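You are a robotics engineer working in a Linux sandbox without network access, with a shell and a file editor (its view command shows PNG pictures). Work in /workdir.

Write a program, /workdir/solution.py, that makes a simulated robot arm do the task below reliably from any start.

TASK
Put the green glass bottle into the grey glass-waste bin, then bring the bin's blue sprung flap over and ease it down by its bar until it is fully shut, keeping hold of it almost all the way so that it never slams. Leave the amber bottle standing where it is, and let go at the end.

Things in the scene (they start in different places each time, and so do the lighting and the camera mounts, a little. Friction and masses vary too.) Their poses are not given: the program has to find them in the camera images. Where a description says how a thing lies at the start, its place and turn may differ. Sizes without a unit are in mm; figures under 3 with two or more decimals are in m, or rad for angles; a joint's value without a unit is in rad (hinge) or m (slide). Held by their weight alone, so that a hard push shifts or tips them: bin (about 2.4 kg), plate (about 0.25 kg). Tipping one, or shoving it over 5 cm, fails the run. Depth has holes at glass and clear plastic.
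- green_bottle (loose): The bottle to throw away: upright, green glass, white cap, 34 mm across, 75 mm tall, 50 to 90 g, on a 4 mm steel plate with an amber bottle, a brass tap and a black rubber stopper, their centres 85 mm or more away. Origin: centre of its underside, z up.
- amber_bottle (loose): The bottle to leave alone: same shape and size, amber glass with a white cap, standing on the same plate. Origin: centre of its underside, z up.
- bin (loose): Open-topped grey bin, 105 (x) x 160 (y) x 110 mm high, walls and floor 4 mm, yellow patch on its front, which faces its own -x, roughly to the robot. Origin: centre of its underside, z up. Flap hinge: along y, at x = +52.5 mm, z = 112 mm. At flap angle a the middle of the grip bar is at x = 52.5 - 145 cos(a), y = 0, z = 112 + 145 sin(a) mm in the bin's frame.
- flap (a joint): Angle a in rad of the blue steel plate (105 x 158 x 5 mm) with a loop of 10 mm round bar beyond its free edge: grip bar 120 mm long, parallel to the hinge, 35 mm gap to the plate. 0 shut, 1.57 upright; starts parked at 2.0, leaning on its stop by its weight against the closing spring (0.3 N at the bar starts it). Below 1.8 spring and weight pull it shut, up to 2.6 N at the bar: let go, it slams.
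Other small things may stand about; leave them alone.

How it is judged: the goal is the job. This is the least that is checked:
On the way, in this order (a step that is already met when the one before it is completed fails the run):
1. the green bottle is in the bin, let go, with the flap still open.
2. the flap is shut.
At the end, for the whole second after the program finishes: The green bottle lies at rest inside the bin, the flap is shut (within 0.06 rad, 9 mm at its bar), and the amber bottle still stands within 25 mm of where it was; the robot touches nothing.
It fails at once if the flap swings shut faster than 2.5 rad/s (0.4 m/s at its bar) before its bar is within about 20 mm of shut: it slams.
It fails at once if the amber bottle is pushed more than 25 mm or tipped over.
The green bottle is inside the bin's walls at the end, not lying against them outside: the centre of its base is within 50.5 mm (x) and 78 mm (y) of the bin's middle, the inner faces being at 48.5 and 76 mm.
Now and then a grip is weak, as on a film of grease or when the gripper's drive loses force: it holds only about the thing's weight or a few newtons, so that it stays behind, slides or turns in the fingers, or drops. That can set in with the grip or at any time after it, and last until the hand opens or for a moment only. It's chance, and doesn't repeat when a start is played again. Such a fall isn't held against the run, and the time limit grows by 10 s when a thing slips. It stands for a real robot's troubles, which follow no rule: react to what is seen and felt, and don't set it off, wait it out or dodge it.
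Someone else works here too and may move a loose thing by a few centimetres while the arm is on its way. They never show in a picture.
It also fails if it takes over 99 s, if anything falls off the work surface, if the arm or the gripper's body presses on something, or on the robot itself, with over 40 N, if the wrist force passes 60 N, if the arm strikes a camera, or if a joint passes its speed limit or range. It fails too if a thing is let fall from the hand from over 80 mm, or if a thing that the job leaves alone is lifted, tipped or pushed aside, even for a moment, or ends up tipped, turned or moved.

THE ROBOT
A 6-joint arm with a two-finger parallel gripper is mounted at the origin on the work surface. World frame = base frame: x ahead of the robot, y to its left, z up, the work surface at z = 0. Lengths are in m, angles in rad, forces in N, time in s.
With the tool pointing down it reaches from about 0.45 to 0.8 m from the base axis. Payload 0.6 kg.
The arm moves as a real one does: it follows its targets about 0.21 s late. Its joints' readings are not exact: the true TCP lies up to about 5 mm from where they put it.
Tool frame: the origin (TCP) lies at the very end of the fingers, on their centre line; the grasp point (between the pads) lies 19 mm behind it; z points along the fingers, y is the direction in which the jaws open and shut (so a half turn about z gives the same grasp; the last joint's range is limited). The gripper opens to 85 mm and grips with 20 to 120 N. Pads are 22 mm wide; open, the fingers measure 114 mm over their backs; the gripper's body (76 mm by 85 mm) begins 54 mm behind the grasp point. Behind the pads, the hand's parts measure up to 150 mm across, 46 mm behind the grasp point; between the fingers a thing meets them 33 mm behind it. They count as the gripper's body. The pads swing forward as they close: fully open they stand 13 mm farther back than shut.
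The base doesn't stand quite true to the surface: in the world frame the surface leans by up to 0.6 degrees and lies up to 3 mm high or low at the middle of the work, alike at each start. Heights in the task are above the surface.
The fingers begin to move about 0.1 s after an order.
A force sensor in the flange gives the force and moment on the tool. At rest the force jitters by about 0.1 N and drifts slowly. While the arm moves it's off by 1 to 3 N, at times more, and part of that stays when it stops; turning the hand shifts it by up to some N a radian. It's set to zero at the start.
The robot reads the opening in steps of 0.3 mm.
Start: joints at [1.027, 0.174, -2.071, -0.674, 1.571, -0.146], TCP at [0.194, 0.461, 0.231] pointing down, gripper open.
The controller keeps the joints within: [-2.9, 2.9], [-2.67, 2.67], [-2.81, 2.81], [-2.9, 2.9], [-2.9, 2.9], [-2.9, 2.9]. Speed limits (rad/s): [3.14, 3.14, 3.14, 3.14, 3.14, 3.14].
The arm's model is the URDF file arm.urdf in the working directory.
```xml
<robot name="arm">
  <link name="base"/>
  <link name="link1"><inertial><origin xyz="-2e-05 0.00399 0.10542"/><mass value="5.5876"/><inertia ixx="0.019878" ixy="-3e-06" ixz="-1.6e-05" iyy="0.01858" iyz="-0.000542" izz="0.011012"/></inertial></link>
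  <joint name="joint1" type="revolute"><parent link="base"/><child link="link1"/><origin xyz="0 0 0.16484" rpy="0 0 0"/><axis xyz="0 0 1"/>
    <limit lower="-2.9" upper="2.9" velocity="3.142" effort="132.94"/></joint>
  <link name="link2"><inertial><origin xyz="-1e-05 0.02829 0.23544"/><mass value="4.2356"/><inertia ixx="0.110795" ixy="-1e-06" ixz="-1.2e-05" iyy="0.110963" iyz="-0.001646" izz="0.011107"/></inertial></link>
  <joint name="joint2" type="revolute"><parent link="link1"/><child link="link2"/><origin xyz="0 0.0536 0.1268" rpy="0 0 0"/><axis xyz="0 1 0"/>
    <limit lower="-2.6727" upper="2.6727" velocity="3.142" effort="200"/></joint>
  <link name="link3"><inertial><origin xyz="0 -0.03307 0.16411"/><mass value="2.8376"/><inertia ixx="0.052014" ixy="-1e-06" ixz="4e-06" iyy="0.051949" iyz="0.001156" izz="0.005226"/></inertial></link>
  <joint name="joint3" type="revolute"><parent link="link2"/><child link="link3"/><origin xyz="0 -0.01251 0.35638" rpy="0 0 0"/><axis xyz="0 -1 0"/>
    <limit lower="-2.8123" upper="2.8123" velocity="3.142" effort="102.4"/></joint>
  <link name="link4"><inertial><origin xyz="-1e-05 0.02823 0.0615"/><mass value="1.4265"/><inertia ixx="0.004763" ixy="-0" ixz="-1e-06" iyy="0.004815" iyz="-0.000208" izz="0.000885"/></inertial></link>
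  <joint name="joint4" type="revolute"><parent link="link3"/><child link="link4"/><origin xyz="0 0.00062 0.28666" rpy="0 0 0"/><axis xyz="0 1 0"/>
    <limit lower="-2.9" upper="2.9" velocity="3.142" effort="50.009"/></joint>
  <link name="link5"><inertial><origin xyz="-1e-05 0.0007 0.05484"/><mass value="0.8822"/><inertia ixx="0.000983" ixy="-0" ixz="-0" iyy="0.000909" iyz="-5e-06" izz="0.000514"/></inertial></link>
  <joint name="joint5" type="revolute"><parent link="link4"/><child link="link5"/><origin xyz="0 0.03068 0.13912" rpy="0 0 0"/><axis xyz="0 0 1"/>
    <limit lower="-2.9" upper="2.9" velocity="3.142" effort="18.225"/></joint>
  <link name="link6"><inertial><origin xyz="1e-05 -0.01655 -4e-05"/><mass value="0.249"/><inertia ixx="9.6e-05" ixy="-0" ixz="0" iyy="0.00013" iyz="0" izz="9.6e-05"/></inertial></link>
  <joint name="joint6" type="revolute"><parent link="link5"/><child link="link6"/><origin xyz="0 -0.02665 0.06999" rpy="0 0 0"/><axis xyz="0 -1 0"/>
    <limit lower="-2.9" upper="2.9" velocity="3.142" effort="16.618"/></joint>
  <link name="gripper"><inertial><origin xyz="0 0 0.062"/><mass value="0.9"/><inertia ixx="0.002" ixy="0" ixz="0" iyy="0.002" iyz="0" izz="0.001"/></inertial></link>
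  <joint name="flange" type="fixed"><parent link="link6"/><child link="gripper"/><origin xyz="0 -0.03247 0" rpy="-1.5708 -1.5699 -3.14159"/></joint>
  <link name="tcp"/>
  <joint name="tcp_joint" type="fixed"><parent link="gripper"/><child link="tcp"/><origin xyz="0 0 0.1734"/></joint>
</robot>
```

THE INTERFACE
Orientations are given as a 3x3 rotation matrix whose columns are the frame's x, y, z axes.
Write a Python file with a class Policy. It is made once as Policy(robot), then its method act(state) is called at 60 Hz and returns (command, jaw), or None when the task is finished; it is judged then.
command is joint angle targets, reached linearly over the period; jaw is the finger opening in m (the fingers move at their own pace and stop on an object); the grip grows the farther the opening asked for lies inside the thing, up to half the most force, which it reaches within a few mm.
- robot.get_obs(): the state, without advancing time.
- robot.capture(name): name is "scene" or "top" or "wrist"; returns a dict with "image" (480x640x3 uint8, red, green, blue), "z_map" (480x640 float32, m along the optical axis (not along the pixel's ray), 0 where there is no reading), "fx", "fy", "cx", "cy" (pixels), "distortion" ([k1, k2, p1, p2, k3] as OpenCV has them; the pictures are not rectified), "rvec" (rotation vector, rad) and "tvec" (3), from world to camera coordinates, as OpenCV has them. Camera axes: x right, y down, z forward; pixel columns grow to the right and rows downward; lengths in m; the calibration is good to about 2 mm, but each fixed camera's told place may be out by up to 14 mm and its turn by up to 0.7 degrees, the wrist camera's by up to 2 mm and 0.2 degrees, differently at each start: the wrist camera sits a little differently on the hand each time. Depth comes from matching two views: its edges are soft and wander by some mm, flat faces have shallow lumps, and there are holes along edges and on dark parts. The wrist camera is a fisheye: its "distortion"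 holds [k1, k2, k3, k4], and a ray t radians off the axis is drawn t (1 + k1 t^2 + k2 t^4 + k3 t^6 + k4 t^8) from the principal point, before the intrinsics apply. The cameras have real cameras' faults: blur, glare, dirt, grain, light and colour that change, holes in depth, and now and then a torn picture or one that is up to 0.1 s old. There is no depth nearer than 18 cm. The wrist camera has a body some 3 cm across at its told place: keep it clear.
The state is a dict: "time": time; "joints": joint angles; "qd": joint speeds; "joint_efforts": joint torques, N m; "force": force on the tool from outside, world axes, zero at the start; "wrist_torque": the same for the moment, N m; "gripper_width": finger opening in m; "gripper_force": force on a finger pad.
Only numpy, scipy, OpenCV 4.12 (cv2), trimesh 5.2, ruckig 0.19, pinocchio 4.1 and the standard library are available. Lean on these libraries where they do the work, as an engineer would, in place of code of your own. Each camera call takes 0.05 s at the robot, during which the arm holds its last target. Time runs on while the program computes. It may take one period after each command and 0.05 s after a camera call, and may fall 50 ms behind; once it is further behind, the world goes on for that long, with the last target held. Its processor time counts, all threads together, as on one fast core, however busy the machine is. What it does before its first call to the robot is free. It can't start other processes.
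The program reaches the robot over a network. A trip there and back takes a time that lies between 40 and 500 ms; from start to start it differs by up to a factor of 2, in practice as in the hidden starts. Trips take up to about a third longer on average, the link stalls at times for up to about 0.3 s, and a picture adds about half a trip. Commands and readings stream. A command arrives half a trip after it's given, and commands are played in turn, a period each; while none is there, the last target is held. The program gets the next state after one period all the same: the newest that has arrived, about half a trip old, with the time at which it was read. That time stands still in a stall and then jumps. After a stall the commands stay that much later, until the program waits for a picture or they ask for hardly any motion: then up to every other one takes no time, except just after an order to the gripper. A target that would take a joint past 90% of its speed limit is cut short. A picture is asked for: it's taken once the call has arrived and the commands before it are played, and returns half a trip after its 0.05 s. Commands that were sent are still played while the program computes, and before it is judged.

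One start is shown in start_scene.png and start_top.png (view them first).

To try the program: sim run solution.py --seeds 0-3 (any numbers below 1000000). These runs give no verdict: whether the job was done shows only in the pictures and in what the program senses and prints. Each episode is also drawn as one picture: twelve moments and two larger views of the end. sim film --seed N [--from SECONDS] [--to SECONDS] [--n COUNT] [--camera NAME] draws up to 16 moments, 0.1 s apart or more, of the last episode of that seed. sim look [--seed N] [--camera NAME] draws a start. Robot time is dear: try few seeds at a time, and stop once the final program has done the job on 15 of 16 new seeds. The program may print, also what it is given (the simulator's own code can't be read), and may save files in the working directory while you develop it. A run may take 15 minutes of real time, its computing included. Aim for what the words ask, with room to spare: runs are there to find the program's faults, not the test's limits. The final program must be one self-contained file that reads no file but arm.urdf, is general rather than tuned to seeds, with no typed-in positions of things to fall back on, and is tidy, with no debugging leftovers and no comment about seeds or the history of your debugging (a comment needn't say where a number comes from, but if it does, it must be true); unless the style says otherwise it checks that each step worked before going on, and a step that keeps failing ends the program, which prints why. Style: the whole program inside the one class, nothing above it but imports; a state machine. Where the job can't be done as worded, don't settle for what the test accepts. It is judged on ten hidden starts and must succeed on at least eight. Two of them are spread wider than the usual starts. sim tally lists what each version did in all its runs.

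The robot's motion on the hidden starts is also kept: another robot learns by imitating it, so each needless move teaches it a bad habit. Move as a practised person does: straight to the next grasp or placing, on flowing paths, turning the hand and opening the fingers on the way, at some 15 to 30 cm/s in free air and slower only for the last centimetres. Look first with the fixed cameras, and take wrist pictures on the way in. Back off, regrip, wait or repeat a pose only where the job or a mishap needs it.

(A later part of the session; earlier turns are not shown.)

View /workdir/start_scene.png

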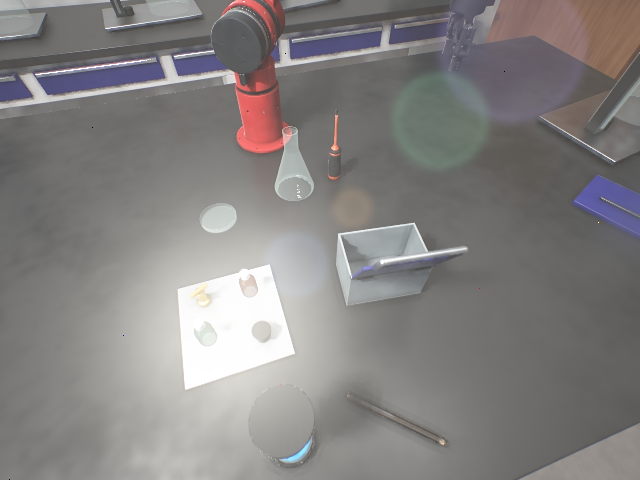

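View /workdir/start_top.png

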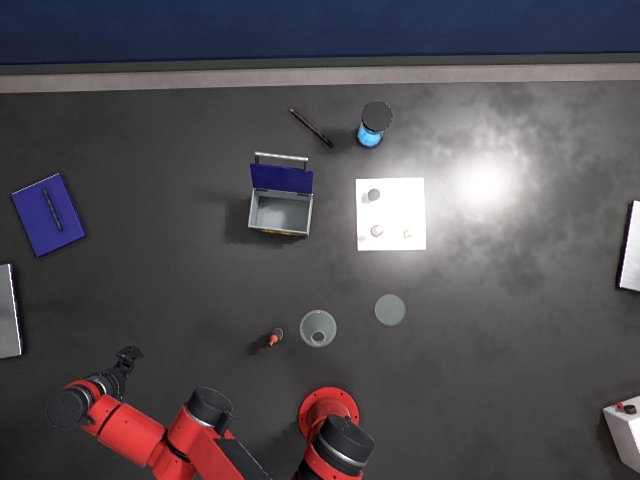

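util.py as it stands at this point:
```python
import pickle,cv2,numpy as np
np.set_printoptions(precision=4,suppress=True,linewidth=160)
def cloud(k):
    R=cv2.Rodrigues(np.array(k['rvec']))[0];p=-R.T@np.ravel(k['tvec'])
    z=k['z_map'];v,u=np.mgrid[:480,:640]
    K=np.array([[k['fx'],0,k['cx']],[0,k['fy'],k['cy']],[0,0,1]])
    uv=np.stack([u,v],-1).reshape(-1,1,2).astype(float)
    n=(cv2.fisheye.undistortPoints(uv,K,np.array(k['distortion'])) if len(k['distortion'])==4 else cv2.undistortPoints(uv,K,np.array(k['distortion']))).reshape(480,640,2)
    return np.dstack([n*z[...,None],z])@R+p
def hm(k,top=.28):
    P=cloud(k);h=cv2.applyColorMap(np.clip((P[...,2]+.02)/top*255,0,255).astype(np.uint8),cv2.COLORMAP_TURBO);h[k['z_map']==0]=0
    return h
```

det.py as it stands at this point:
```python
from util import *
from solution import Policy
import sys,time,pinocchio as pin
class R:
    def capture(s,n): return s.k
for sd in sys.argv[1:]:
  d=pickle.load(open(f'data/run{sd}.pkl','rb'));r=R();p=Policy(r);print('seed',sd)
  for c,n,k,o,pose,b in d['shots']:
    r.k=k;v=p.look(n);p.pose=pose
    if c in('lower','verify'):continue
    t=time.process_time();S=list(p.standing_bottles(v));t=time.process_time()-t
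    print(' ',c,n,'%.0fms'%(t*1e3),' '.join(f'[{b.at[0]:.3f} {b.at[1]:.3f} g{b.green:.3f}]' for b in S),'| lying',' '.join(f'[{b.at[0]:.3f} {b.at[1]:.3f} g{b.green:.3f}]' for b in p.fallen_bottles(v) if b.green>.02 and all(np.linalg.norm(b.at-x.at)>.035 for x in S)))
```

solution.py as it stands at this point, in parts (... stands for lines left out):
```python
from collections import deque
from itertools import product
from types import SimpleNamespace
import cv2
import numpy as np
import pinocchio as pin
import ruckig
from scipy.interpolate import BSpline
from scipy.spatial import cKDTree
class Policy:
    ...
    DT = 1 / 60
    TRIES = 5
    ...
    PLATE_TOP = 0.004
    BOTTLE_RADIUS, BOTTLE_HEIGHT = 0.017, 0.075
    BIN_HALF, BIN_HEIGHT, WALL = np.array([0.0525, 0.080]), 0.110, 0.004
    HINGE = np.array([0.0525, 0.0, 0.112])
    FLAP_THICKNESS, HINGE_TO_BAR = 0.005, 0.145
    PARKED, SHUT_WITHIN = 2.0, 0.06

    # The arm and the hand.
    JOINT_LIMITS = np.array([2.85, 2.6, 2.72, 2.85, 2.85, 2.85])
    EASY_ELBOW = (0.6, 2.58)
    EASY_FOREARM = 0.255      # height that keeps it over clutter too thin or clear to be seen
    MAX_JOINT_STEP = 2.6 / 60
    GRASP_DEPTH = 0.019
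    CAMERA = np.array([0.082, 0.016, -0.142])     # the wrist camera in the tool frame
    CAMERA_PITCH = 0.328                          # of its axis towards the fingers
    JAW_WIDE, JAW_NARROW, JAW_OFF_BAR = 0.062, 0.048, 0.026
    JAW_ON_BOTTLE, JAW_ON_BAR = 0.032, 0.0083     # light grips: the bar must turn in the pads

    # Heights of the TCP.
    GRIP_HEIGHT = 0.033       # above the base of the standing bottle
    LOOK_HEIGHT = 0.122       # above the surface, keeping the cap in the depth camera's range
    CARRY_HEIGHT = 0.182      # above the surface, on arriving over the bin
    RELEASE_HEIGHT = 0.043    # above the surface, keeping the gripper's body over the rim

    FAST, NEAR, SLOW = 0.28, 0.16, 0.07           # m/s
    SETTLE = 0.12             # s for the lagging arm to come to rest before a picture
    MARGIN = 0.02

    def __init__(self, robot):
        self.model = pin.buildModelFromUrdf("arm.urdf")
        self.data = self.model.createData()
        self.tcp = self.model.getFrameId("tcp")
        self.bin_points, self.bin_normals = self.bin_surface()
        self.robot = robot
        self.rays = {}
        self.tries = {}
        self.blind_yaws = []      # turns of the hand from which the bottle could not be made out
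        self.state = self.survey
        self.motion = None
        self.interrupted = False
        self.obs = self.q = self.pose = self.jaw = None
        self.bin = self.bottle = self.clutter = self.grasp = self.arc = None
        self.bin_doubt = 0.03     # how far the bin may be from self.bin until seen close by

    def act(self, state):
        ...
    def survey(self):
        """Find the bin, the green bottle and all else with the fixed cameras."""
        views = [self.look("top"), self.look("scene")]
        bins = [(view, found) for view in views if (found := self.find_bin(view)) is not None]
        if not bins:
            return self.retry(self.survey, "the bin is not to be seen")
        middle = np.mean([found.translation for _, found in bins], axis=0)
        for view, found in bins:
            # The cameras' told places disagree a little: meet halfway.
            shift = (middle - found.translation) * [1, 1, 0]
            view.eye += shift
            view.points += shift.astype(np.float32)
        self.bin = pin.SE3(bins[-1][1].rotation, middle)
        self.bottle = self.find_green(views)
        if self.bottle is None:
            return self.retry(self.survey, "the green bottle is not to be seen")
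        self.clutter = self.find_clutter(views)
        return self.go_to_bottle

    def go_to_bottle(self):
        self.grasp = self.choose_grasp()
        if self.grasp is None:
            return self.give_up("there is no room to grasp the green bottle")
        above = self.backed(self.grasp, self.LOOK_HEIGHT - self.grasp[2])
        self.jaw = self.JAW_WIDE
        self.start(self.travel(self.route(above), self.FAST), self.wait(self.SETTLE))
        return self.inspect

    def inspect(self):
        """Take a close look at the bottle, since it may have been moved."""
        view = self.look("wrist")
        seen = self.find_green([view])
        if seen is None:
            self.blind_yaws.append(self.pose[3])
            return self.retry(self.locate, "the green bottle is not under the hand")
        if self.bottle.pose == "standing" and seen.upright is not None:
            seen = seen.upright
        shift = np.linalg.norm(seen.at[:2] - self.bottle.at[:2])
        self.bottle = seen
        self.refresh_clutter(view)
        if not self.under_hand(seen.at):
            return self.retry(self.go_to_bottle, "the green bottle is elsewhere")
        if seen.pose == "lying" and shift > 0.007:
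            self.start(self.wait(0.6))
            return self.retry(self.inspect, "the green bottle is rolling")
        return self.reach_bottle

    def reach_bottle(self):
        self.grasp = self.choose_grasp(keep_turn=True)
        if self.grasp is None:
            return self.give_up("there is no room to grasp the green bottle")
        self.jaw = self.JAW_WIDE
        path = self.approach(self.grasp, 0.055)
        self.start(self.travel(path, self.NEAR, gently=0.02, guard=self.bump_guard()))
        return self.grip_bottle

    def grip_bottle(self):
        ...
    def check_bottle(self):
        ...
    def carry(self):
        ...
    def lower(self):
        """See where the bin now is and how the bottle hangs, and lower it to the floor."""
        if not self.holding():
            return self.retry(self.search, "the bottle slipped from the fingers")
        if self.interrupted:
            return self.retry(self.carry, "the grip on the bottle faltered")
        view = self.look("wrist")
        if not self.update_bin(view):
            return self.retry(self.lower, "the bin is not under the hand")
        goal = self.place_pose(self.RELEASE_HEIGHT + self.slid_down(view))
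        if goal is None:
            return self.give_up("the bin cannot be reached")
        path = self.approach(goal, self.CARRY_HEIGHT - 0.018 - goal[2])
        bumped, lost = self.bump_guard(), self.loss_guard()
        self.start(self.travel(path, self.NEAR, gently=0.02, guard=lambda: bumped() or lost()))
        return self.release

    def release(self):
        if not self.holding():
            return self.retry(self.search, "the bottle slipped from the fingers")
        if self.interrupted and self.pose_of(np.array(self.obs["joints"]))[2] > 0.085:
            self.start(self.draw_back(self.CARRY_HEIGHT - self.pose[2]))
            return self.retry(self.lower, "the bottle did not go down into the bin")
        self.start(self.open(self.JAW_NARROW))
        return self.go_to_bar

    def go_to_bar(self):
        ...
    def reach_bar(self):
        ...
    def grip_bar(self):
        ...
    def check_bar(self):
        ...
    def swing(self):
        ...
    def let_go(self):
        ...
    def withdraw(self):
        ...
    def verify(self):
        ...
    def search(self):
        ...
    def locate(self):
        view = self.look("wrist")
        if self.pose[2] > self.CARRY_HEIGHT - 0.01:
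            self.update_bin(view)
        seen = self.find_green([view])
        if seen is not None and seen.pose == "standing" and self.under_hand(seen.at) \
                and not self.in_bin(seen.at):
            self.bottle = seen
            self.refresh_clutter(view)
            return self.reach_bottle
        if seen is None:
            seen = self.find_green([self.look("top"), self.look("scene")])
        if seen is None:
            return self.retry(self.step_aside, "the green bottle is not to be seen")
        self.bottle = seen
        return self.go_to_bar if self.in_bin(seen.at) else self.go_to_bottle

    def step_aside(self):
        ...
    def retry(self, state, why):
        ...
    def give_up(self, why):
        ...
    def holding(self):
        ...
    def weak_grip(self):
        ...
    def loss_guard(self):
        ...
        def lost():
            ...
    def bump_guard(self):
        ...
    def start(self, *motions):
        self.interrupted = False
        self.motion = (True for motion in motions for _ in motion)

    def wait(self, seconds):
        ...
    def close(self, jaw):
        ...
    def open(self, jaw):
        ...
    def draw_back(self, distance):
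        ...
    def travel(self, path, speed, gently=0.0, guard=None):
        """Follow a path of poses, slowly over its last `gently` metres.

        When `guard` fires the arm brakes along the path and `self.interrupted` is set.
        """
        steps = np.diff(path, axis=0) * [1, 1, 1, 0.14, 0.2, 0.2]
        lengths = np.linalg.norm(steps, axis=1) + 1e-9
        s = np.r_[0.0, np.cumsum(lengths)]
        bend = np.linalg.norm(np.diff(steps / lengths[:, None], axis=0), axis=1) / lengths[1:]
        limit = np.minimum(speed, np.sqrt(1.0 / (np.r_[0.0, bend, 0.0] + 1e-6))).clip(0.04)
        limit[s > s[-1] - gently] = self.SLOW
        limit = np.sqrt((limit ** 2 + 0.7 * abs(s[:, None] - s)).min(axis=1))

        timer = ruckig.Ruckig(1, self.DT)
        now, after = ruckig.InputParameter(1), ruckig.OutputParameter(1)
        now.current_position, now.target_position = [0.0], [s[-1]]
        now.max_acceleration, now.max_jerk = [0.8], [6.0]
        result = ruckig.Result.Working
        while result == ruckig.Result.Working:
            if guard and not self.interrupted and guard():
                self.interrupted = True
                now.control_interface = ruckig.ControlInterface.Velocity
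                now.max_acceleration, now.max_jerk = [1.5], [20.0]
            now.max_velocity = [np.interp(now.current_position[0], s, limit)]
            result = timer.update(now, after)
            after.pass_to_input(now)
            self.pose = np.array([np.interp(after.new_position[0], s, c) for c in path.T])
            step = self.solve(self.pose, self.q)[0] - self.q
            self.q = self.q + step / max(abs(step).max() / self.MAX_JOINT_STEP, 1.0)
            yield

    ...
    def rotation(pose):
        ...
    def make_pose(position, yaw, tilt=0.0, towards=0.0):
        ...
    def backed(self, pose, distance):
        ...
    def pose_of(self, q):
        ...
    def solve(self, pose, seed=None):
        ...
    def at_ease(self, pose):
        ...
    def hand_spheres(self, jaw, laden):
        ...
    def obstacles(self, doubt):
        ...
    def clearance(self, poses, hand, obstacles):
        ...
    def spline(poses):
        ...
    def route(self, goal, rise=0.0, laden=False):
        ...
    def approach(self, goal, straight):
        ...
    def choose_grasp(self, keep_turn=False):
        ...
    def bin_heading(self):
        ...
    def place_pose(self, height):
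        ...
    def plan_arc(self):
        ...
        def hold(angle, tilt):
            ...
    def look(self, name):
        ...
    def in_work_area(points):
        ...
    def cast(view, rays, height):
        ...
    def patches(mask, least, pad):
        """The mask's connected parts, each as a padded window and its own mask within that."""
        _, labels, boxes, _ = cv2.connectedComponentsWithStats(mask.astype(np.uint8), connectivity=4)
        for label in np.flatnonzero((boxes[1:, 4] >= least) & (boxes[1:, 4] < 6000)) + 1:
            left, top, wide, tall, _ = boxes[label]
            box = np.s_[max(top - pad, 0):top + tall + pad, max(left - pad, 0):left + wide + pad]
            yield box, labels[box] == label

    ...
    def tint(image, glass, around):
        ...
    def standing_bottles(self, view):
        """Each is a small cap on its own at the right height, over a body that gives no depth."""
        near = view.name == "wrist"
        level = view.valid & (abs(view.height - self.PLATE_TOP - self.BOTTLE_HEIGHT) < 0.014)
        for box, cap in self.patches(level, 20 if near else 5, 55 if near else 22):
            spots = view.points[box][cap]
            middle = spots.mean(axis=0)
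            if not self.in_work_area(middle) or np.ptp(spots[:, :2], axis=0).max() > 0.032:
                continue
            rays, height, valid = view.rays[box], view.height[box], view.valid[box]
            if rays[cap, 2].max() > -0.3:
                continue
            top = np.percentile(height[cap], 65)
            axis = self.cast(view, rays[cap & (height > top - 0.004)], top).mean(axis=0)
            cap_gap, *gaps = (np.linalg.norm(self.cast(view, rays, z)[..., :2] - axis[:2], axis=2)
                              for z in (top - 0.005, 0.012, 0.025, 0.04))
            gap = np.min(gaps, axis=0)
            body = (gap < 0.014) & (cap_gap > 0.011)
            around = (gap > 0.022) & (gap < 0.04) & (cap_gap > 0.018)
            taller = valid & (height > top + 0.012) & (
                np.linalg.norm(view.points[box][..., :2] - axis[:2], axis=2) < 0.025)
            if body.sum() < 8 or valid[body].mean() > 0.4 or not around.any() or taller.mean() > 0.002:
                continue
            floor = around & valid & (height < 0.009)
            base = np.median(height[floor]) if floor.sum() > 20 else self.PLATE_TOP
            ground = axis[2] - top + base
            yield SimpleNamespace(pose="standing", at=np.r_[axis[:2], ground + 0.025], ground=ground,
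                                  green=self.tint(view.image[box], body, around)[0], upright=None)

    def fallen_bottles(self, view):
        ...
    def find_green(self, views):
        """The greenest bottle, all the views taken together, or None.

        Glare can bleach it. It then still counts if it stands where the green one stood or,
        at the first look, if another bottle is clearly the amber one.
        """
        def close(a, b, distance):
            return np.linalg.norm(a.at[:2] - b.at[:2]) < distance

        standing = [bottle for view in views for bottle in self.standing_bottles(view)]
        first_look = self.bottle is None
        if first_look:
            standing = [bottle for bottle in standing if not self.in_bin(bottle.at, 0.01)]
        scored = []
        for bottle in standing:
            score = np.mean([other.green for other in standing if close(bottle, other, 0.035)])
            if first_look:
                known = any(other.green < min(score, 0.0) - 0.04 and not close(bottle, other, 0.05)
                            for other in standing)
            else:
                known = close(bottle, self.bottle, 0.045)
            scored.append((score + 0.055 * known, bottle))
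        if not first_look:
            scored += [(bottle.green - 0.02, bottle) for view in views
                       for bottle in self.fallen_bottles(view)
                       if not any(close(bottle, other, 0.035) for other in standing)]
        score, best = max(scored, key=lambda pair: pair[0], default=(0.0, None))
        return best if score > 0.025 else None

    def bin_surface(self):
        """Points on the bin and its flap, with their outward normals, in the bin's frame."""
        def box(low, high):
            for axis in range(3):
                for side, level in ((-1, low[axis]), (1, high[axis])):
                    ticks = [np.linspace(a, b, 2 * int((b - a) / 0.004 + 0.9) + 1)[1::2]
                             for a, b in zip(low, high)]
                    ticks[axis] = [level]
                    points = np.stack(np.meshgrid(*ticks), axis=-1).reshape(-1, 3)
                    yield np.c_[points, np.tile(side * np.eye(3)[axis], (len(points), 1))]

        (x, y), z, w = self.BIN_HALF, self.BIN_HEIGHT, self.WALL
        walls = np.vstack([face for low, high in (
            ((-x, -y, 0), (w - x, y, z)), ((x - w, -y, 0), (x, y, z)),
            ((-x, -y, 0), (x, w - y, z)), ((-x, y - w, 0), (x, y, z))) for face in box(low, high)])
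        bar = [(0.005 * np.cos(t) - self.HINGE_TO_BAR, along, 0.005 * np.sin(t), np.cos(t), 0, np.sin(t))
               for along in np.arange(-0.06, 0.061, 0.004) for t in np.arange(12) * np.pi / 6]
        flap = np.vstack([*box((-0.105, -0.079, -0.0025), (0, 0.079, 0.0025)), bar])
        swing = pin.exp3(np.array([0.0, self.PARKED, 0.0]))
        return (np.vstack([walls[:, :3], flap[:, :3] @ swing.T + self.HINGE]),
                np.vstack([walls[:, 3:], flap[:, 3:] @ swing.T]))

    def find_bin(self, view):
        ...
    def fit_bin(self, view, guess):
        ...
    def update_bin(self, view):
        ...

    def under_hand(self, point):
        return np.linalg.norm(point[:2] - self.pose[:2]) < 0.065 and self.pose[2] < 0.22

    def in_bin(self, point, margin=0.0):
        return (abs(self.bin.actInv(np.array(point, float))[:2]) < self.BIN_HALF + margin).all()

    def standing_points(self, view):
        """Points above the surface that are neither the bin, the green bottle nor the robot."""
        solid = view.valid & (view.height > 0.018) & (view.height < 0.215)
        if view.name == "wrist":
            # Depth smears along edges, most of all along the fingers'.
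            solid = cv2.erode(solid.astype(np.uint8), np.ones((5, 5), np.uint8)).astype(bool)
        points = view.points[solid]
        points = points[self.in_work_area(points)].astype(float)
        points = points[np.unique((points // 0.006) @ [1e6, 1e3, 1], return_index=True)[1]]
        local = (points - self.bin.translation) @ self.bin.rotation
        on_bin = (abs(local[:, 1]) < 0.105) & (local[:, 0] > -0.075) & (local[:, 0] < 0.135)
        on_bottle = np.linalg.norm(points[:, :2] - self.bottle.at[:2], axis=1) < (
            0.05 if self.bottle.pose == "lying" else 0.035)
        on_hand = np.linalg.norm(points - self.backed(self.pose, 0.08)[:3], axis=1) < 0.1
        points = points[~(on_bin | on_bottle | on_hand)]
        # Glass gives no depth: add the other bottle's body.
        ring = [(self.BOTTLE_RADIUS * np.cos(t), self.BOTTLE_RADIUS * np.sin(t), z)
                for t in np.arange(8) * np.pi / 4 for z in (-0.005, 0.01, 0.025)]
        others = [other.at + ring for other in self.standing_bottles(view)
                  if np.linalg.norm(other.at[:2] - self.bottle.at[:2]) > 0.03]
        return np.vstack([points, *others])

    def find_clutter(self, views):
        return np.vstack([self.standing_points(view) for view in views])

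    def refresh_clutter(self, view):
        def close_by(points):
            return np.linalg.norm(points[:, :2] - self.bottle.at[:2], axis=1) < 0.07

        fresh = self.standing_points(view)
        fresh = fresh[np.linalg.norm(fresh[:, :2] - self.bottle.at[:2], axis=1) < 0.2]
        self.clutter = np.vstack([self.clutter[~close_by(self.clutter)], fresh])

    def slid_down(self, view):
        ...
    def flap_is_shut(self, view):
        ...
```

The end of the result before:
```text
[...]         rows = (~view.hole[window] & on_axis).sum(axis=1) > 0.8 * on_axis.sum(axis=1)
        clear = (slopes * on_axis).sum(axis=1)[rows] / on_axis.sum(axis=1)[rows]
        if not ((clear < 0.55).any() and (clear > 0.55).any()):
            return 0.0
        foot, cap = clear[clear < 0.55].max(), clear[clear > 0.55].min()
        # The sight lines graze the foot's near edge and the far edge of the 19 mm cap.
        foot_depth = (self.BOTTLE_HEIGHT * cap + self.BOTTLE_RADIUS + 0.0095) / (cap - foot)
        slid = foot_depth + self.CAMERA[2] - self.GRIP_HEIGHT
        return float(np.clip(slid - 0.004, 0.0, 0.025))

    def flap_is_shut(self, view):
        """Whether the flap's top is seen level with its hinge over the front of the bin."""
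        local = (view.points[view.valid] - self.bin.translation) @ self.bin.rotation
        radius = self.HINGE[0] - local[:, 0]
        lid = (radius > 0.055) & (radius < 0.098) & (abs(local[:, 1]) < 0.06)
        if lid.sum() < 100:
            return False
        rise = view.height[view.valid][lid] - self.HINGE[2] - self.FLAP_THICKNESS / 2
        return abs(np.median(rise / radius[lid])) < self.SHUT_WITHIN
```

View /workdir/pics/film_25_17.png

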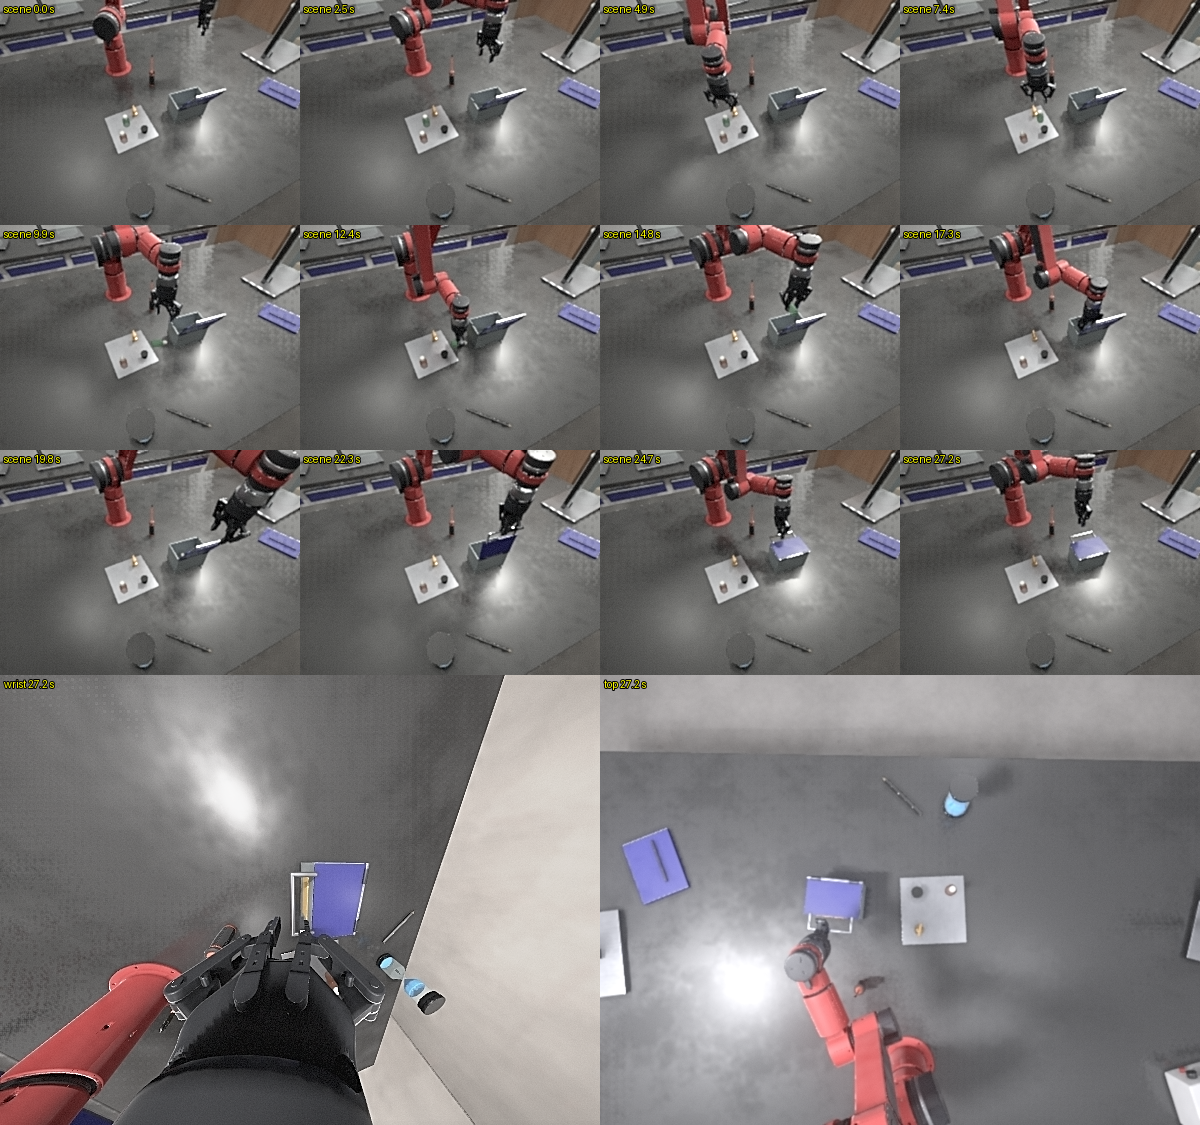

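```bash
cd /workdir; python - <<'E'
s=open('solution.py').read()
def rep(a,b):
    global s
    assert s.count(a)==1,(s.count(a),a)
    s=s.replace(a,b)
rep("SETTLE = 0.12 ","SETTLE = 0.2  ")
rep("    MARGIN = 0.02\n","    MARGIN = 0.02             # m kept from obstacles in free air\n")
rep("""            if body.sum() < 8 or valid[body].mean() > 0.4 or not around.any() or taller.mean() > 0.002:
                continue""","""            if body.sum() < 8 or not around.any():
                continue
            if valid[body].mean() > 0.4 or taller.mean() > 0.002:
                continue""")
rep("""            yield SimpleNamespace(pose="standing", at=np.r_[axis[:2], ground + 0.025], ground=ground,
                                  green=self.tint(view.image[box], body, around)[0], upright=None)""",
"""            over_red, over_blue = self.tint(view.image[box], body, around)
            yield SimpleNamespace(pose="standing", at=np.r_[axis[:2], ground + 0.025],
                                  ground=ground, green=min(over_red, over_blue + 0.05),
                                  upright=None)""")
rep("""            standing = [bottle for bottle in standing if not self.in_bin(bottle.at, 0.01)]""",
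"""            standing = [bottle for bottle in standing if not self.in_bin(bottle.at, 0.01)
                        and np.linalg.norm(bottle.at[:2]) > self.NEAREST]""")
rep("    MAX_JOINT_STEP","    NEAREST = 0.3             # nothing closer to the base axis can be grasped\n    MAX_JOINT_STEP")
rep("""        if not self.holding():
            return self.retry(self.search, "the bottle slipped from the fingers")
        if self.interrupted and self.pose_of""","""        if not self.holding():
            self.lost_over_bin = True
            return self.retry(self.search, "the bottle slipped from the fingers")
        if self.interrupted and self.pose_of""")
rep("""        if seen is None:
            return self.retry(self.step_aside, "the green bottle is not to be seen")
        self.bottle = seen
""","""        if seen is None and self.lost_over_bin:
            print("The bottle fell over the bin's opening and is nowhere outside it.")
            return self.go_to_bar
        if seen is None:
            return self.retry(self.step_aside, "the green bottle is not to be seen")
        self.bottle = seen
""")
rep("""        self.jaw = self.JAW_WIDE
        path = self.approach(self.grasp""","""        self.jaw, self.lost_over_bin = self.JAW_WIDE, False
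        path = self.approach(self.grasp""")
rep("        self.interrupted = False\n        self.obs","        self.interrupted = self.lost_over_bin = False\n        self.obs")
rep("self.clutter = self.find_clutter(views)","self.clutter = np.vstack([self.clutter_in(view) for view in views])")
rep("""    def find_clutter(self, views):
        return np.vstack([self.standing_points(view) for view in views])

""","")
s=s.replace("standing_points","clutter_in")
rep("""        def close_by(points):
            return np.linalg.norm(points[:, :2] - self.bottle.at[:2], axis=1) < 0.07

        fresh = self.clutter_in(view)
        fresh = fresh[np.linalg.norm(fresh[:, :2] - self.bottle.at[:2], axis=1) < 0.2]
        self.clutter = np.vstack([self.clutter[~close_by(self.clutter)], fresh])""",
'''        """Update the clutter around the green bottle from a close view."""
        def away(points):
            return np.linalg.norm(points[:, :2] - self.bottle.at[:2], axis=1)

        old, fresh = self.clutter, self.clutter_in(view)
        self.clutter = np.vstack([old[away(old) > 0.07], fresh[away(fresh) < 0.2]])''')
rep("""        _, labels, boxes, _ = cv2.connectedComponentsWithStats(mask.astype(np.uint8), connectivity=4)
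""","""        _, labels, boxes, _ = cv2.connectedComponentsWithStats(np.uint8(mask), connectivity=4)
""")
rep("""        bar = [(0.005 * np.cos(t) - self.HINGE_TO_BAR, along, 0.005 * np.sin(t), np.cos(t), 0, np.sin(t))
               for along in np.arange(-0.06, 0.061, 0.004) for t in np.arange(12) * np.pi / 6]
""","""        circle = [(np.cos(t), np.sin(t)) for t in np.arange(12) * np.pi / 6]
        bar = [(0.005 * c - self.HINGE_TO_BAR, along, 0.005 * s, c, 0, s)
               for along in np.arange(-0.06, 0.061, 0.004) for c, s in circle]
""")
rep("""        if seen is not None and seen.pose == "standing" and self.under_hand(seen.at) \\
                and not self.in_bin(seen.at):""","""        if (seen is not None and seen.pose == "standing" and self.under_hand(seen.at)
                and not self.in_bin(seen.at)):""")
open('solution.py','w').write(s)
E
awk 'length>100{print FILENAME": "FNR}' solution.py; sed -n 345,665p solution.py
python - <<'E'
from util import *
from solution import Policy
import pinocchio as pin
class R:
    def capture(s,n): return s.k
rng=np.random.default_rng(0);res=[]
for sd in list(range(10))+list(range(12,20)):
    d=pickle.load(open(f'data/run{sd}.pkl','rb'));r=R();p=Policy(r)
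    for c,n,k,o,pose,b in d['shots']:
        if c!='lower':continue
        r.k=k;v=p.look(n);T=p.fit_bin(v,pin.SE3(b))
        for i in range(6):
            a=rng.uniform(0,6.3);G=T*pin.SE3(pin.rpy.rpyToMatrix(0,0,rng.uniform(-.15,.15)),np.array([np.cos(a),np.sin(a),0])*.055)
            F=p.fit_bin(v,G);res.append(-1 if F is None else np.linalg.norm(F.translation-T.translation))
res=np.array(res);print(len(res),(res<0).sum(),np.sort(res)[-6:])
E
```

```text
    def close(self, jaw):
        """Close the fingers and wait until they are read to have moved and come to rest."""
        self.jaw = jaw
        before, widths = self.obs["gripper_width"], {}
        for _ in self.wait(2.5):
            yield
            widths[self.obs["time"]] = self.obs["gripper_width"]
            latest = list(widths.values())[-5:]
            if max(latest) < before - 0.004 and np.ptp(latest) < 0.0004:
                return

    def open(self, jaw):
        self.jaw = jaw
        for _ in self.wait(2.0):
            if self.obs["gripper_width"] > jaw - 0.009 and self.obs["gripper_force"] < 2.0:
                return
            yield

    def draw_back(self, distance):
        if distance > 0.002:
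            yield from self.travel(np.linspace(self.pose, self.backed(self.pose, distance), 20),
                                   self.NEAR)
        yield from self.wait(self.SETTLE)

    def travel(self, path, speed, gently=0.0, guard=None):
        """Follow a path of poses, slowly over its last `gently` metres.

        When `guard` fires the arm brakes along the path and `self.interrupted` is set.
        """
        steps = np.diff(path, axis=0) * [1, 1, 1, 0.14, 0.2, 0.2]
        lengths = np.linalg.norm(steps, axis=1) + 1e-9
        s = np.r_[0.0, np.cumsum(lengths)]
        bend = np.linalg.norm(np.diff(steps / lengths[:, None], axis=0), axis=1) / lengths[1:]
        limit = np.minimum(speed, np.sqrt(1.0 / (np.r_[0.0, bend, 0.0] + 1e-6))).clip(0.04)
        limit[s > s[-1] - gently] = self.SLOW
        limit = np.sqrt((limit ** 2 + 0.7 * abs(s[:, None] - s)).min(axis=1))

        timer = ruckig.Ruckig(1, self.DT)
        now, after = ruckig.InputParameter(1), ruckig.OutputParameter(1)
        now.current_position, now.target_position = [0.0], [s[-1]]
        now.max_acceleration, now.max_jerk = [0.8], [6.0]
        result = ruckig.Result.Working
        while result == ruckig.Result.Working:
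            if guard and not self.interrupted and guard():
                self.interrupted = True
                now.control_interface = ruckig.ControlInterface.Velocity
                now.max_acceleration, now.max_jerk = [1.5], [20.0]
            now.max_velocity = [np.interp(now.current_position[0], s, limit)]
            result = timer.update(now, after)
            after.pass_to_input(now)
            self.pose = np.array([np.interp(after.new_position[0], s, c) for c in path.T])
            step = self.solve(self.pose, self.q)[0] - self.q
            self.q = self.q + step / max(abs(step).max() / self.MAX_JOINT_STEP, 1.0)
            yield

    # ------------------------------------------------------------------ kinematics

    @staticmethod
    def rotation(pose):
        c, s = np.cos(pose[3]), np.sin(pose[3])
        down = np.array([[c, s, 0.0], [s, -c, 0.0], [0.0, 0.0, -1.0]])
        return pin.exp3(np.array([pose[4], pose[5], 0.0])) @ down

    @staticmethod
    def make_pose(position, yaw, tilt=0.0, towards=0.0):
        """The pose whose fingers point `tilt` off the vertical, to the heading `towards`."""
        return np.r_[position, yaw, tilt * np.sin(towards), -tilt * np.cos(towards)]

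    def backed(self, pose, distance):
        """The pose drawn back along the fingers."""
        return np.r_[pose[:3] - distance * self.rotation(pose)[:, 2], pose[3:]]

    def pose_of(self, q):
        pin.framesForwardKinematics(self.model, self.data, q)
        frame = self.data.oMf[self.tcp]
        x, _, z = frame.rotation.T
        return np.r_[frame.translation, np.arctan2(x[1], x[0]), z[1], -z[0]]

    def solve(self, pose, seed=None):
        """Joint angles for a pose, and whether they reach it within the joints' range."""
        if seed is None:
            heading = np.arctan2(pose[1], pose[0]) - 0.13
            seed = np.array([heading, 0.4, -2.0, -0.83, np.pi / 2, heading - pose[3]])
        goal = pin.SE3(self.rotation(pose), pose[:3].copy())
        q = seed
        for _ in range(15):
            pin.framesForwardKinematics(self.model, self.data, q)
            error = pin.log6(self.data.oMf[self.tcp].actInv(goal)).vector
            if error @ error < 1e-9:
                return q, bool((abs(q) <= self.JOINT_LIMITS).all() and q[2] < -0.3)
            jacobian = pin.computeFrameJacobian(self.model, self.data, q, self.tcp)
            step = np.linalg.solve(jacobian.T @ jacobian + 1e-6 * np.eye(6), jacobian.T @ error)
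            q = q + step / max(abs(step).max() / 0.5, 1.0)
        return seed, False

    def at_ease(self, pose):
        q, reached = self.solve(pose)
        return (reached and self.EASY_ELBOW[0] < -q[2] < self.EASY_ELBOW[1]
                and self.data.oMi[4].translation[2] > self.EASY_FOREARM)

    # ------------------------------------------------------------------ planning

    def hand_spheres(self, jaw, laden):
        """Spheres (x, y, z, radius) in the tool frame that cover the hand and what it holds."""
        half = jaw / 2
        finger = [(0, half + 0.006, -0.012, 0.011), (0, half + 0.006, -0.028, 0.012),
                  (0, half + 0.016, -0.048, 0.018), (0, half / 2 + 0.036, -0.068, 0.019),
                  (0, 0.047, -0.092, 0.021), (0.019, 0.021, -0.093, 0.021),
                  (-0.019, 0.021, -0.093, 0.021)]
        spheres = finger + [(x, -y, z, r) for x, y, z, r in finger]
        spheres += [(0, 0, -0.125, 0.044), (0, 0, -0.18, 0.045), (*self.CAMERA, 0.025)]
        if laden and self.bottle.pose == "lying":
            spheres += [(x, 0, -0.012, 0.019) for x in (-0.024, 0.0, 0.024)]
        elif laden:
            spheres += [(0, 0, z, 0.019) for z in (-0.005, 0.02, 0.04)]
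        return np.array(spheres)

    def obstacles(self, doubt):
        """The clutter and the bin, the latter also where it would be if `doubt` metres off."""
        shifts = [(0, 0, 0)]
        if doubt:
            shifts += [(doubt, 0, 0), (-doubt, 0, 0), (0, doubt, 0), (0, -doubt, 0)]
        shape = self.bin_points[::7] @ self.bin.rotation.T + self.bin.translation
        return cKDTree(np.vstack([self.clutter] + [shape + shift for shift in shifts]),
                       balanced_tree=False)

    def clearance(self, poses, hand, obstacles):
        """Per pose, the gap between the robot and the nearest obstacle; -1 if out of reach."""
        centres, reachable, q = [], [], None
        for pose in poses:
            q, reached = self.solve(pose, q)
            forearm = np.linspace(self.data.oMi[4].translation,
                                  self.backed(pose, 0.2325)[:3], 5)
            centres.append(np.vstack([hand[:, :3] @ self.rotation(pose).T + pose[:3], forearm]))
            reachable.append(reached)
        distance = obstacles.query(np.array(centres), distance_upper_bound=0.09)[0]
        gaps = (distance - np.r_[hand[:, 3], [0.052] * 5]).min(axis=1)
        return np.where(reachable, np.minimum(gaps, 0.035), -1.0)

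    @staticmethod
    def spline(poses):
        """A smooth path with these control poses, swung about the base rather than past it."""
        points = np.array(poses)
        x, y = points[:, :2].T
        points[:, 0], points[:, 1] = np.arctan2(y, x), np.hypot(x, y)
        knots = np.r_[[0.0] * 3, np.linspace(0, 1, len(points) - 2), [1.0] * 3]
        path = BSpline(knots, points, 3)(np.linspace(0, 1, 80))
        heading, radius = path[:, :2].T
        path[:, 0], path[:, 1] = radius * np.cos(heading), radius * np.sin(heading)
        return path

    def route(self, goal, rise=0.0, laden=False):
        """The lowest clear arch to the goal, leaving along the fingers for `rise` metres."""
        hand, obstacles = self.hand_spheres(self.jaw, laden), self.obstacles(self.bin_doubt)
        first = self.backed(self.pose, rise)
        lead = np.linspace(self.pose, first, 12)[:-1] if rise else np.empty((0, 6))
        lowest = max(goal[2] + 0.02, first[2] + (0.02 if rise else 0.0))
        # Over the flap, or with the bottle round its front: the cheapest detours first.
        detours = sorted(product(0.03 * np.arange(10), (0.0, 0.05, 0.1) if laden else (0.0,)),
                         key=lambda detour: detour[0] + 0.5 * detour[1])
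        best, best_lack = None, np.inf
        for lift, swerve in detours:
            up, over = first + (0.0 if rise else 0.25) * (goal - first), goal.copy()
            up[2] = over[2] = lowest + lift
            over[:3] -= swerve * self.bin.rotation[:, 0]
            arch = self.spline([first, up, over, goal])
            probe = arch[np.linspace(0, len(arch) - 1, 24).astype(int)]
            gaps = self.clearance(probe, hand, obstacles)
            wanted = np.minimum(*[gaps[i] - 0.004 + 0.1 * np.linalg.norm(
                probe[:, :3] - probe[i, :3], axis=1) for i in (0, -1)])
            lack = (np.minimum(wanted, self.MARGIN) - gaps).max()
            if lack < best_lack - 0.002:
                best, best_lack = arch, lack
            if best_lack <= 0.002:
                break
        return np.vstack([lead, best])

    def approach(self, goal, straight):
        """A path that lines up with the goal and then runs `straight` metres along the fingers."""
        gate = self.backed(goal, straight)
        spare = max(self.pose[2] - gate[2], 0.003)
        early = 0.7 * self.pose + 0.3 * self.backed(gate, 0.4 * spare)
        bend = self.spline([self.pose, early, self.backed(gate, 0.6 * spare), gate])
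        return np.vstack([bend[:-1:3], np.linspace(gate, goal, 20)])

    def choose_grasp(self, keep_turn=False):
        """The grasp on the bottle with room around it and little turning of the hand."""
        bottle, over_bin = self.bottle, self.place_pose(self.CARRY_HEIGHT)
        if over_bin is None:
            return None
        if bottle.pose == "lying":
            position = np.r_[bottle.at[:2], bottle.ground + 0.004]
            yaws = bottle.heading + np.pi * np.arange(-2, 3)
        else:
            position = np.r_[bottle.at[:2], bottle.ground + self.GRIP_HEIGHT]
            yaws = (self.pose[3] if keep_turn else over_bin[3]) + 0.3 * np.arange(-14, 15)
        turning = abs(yaws - over_bin[3]) + (2.0 if keep_turn else 0.6) * abs(yaws - self.pose[3])
        if not keep_turn:
            turning += sum(10.0 * (abs(yaws - blind) < 0.7) for blind in self.blind_yaws)
        options = sorted((0.002 * turn + 0.04 * abs(tilt), yaw, tilt)
                         for turn, yaw in zip(turning, yaws) for tilt in (0.0, -0.2, 0.2))
        hand, room = self.hand_spheres(self.JAW_WIDE, False), 0.006 if keep_turn else 0.012
        known, possible = self.obstacles(0.0), self.obstacles(self.bin_doubt)
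        best, best_cost, best_gap = None, np.inf, -1.0
        for effort, yaw, tilt in options:
            if effort >= best_cost:
                break
            pose = self.make_pose(position, yaw, tilt, yaw)
            way_in = np.linspace(pose, self.backed(pose, self.LOOK_HEIGHT - pose[2]), 4)
            gap = self.clearance(way_in, hand, known).min()
            cost = effort + max(room - gap, 0.0) + (0.0 if self.at_ease(pose) else 0.01)
            if cost < best_cost:
                cost += 0.5 * max(0.004 - self.clearance(way_in, hand, possible).min(), 0.0)
            if cost < best_cost:
                best, best_cost, best_gap = pose, cost, gap
        return best if best_gap > -0.003 else None

    def bin_heading(self):
        return np.arctan2(self.bin.rotation[1, 0], self.bin.rotation[0, 0])

    def place_pose(self, height):
        """Over the bin's middle, jaws along its length, the camera away from the flap."""
        position, heading = self.bin.act(np.array([-0.003, 0.0, height])), self.bin_heading()
        options = []
        for tilt in (0.0, -0.1):
            for side in (-1, 1):
                for skew in np.arange(0.0, 0.45, 0.05):
                    pose = self.make_pose(position, heading + side * (np.pi - skew), tilt, heading)
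                    q, reached = self.solve(pose)
                    if reached and abs(q[5]) < self.JOINT_LIMITS[5] - 0.02:
                        options.append((skew + 0.1 * abs(pose[3] - self.pose[3]), side, pose))
                        break
            if options:
                return min(options)[2]
        return None

    def plan_arc(self):
        """The poses that take the bar from parked to shut.

        The bar turns between the pads; the hand turns with it as far as the arm's reach allows.
        """
        heading = self.bin_heading()
        yaw = heading + np.copysign(np.pi / 2, self.pose[3] - heading)

        def hold(angle, tilt):
            bar = self.HINGE + self.HINGE_TO_BAR * np.array([-np.cos(angle), 0.0, np.sin(angle)])
            pose = self.make_pose(self.bin.act(bar), yaw, tilt, heading)
            return self.backed(pose, -self.GRASP_DEPTH)

        first = next((t for t in np.arange(-0.25, 0.2, 0.05)
                      if self.at_ease(self.backed(hold(self.PARKED, t), 0.06))), 0.2)
        last = next((t for t in np.arange(0.2, -0.3, -0.025) if self.at_ease(hold(0.0, t))), -0.3)
        arc = np.array([hold(angle, tilt) for angle, tilt in
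                        np.linspace((self.PARKED, first), (0.003, last), 80)])
        return arc if all(self.solve(pose)[1] for pose in arc[::-13]) else None

    # ------------------------------------------------------------------ seeing

    def look(self, name):
        """A picture with each pixel's ray and point in the world, and the surface's plane."""
        shot = self.robot.capture(name)
        if name not in self.rays:
            matrix = np.array([[shot["fx"], 0, shot["cx"]], [0, shot["fy"], shot["cy"]], [0, 0, 1]])
            pixels = np.mgrid[:640, :480].T.reshape(-1, 1, 2).astype(np.float32)
            lens = cv2.fisheye if name == "wrist" else cv2
            flat = lens.undistortPoints(pixels, matrix, np.array(shot["distortion"], float))
            flat = flat.reshape(480, 640, 2)
            flat[np.linalg.norm(flat, axis=2) > 3.0] = 0.0
            self.rays[name] = np.dstack([flat, np.ones((480, 640), np.float32)])
        turn = cv2.Rodrigues(np.array(shot["rvec"], float))[0].T
        eye = -turn @ np.ravel(shot["tvec"])
        depth = shot["z_map"]
        usable = self.rays[name][..., :2].any(axis=2)
        valid = usable & (depth > 0)

        sample = (self.rays[name][::6, ::6] * depth[::6, ::6, None])[valid[::6, ::6]] @ turn.T + eye
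        sample = sample[self.in_work_area(sample)]
        basis = np.c_[sample[:, :2], np.ones(len(sample))]
        low = sample[abs(sample[:, 2]) < 0.04, 2]
        plane = np.array([0.0, 0.0, np.median(low) if len(low) else 0.0])
        for band in (0.015, 0.008, 0.004, 0.0025):
            near = abs(sample[:, 2] - basis @ plane) < band
            if near.sum() > 100:
                plane = np.linalg.lstsq(basis[near], sample[near, 2], rcond=None)[0]
        lean = pin.exp3(np.array([plane[1], -plane[0], 0.0]))
        if name != "wrist":
            # A fixed camera's told place is rough: take its height from the surface.
            error = plane @ np.r_[sample[:, :2].mean(axis=0), 1.0]
            eye[2] -= error
            plane[2] -= error
        rays = cv2.transform(self.rays[name], turn)
        points = rays * depth[..., None] + eye.astype(np.float32)
        height = cv2.transform(points, np.array([[-plane[0], -plane[1], 1.0, -plane[2]]]))
        if name == "wrist":
            # Depth smears along the fingers' outline.
            big = cv2.morphologyEx((~valid).astype(np.uint8), cv2.MORPH_OPEN, np.ones((9, 9)))
            _, labels = cv2.connectedComponents(big)
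            hand = (labels == labels[-1, 320]) & (labels > 0)
            valid &= cv2.dilate(hand.astype(np.uint8), np.ones((7, 7))) == 0
        return SimpleNamespace(name=name, image=shot["image"], eye=eye, rays=rays, points=points,
                               height=height, valid=valid, hole=usable & (depth <= 0),
                               plane=plane, lean=lean)

    @staticmethod
    def in_work_area(points):
        x, y = points[..., 0], points[..., 1]
        return (x > 0.18) & (x < 0.9) & (abs(y) < 0.55)

    @staticmethod
    def cast(view, rays, height):
        """Where rays meet the level `height` above the surface."""
        normal = np.r_[-view.plane[:2], 1.0]
        reach = (view.plane[2] + height - normal @ view.eye) / (rays @ normal)
        return view.eye + rays * reach[..., None]

    @staticmethod
    def patches(mask, least, pad):
        """The mask's connected parts, each as a padded window and its own mask within that."""
        _, labels, boxes, _ = cv2.connectedComponentsWithStats(np.uint8(mask), connectivity=4)
        for label in np.flatnonzero((boxes[1:, 4] >= least) & (boxes[1:, 4] < 6000)) + 1:
            left, top, wide, tall, _ = boxes[label]
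108 0 [0.0015 0.0016 0.0018 0.0018 0.0019 0.0019]
```

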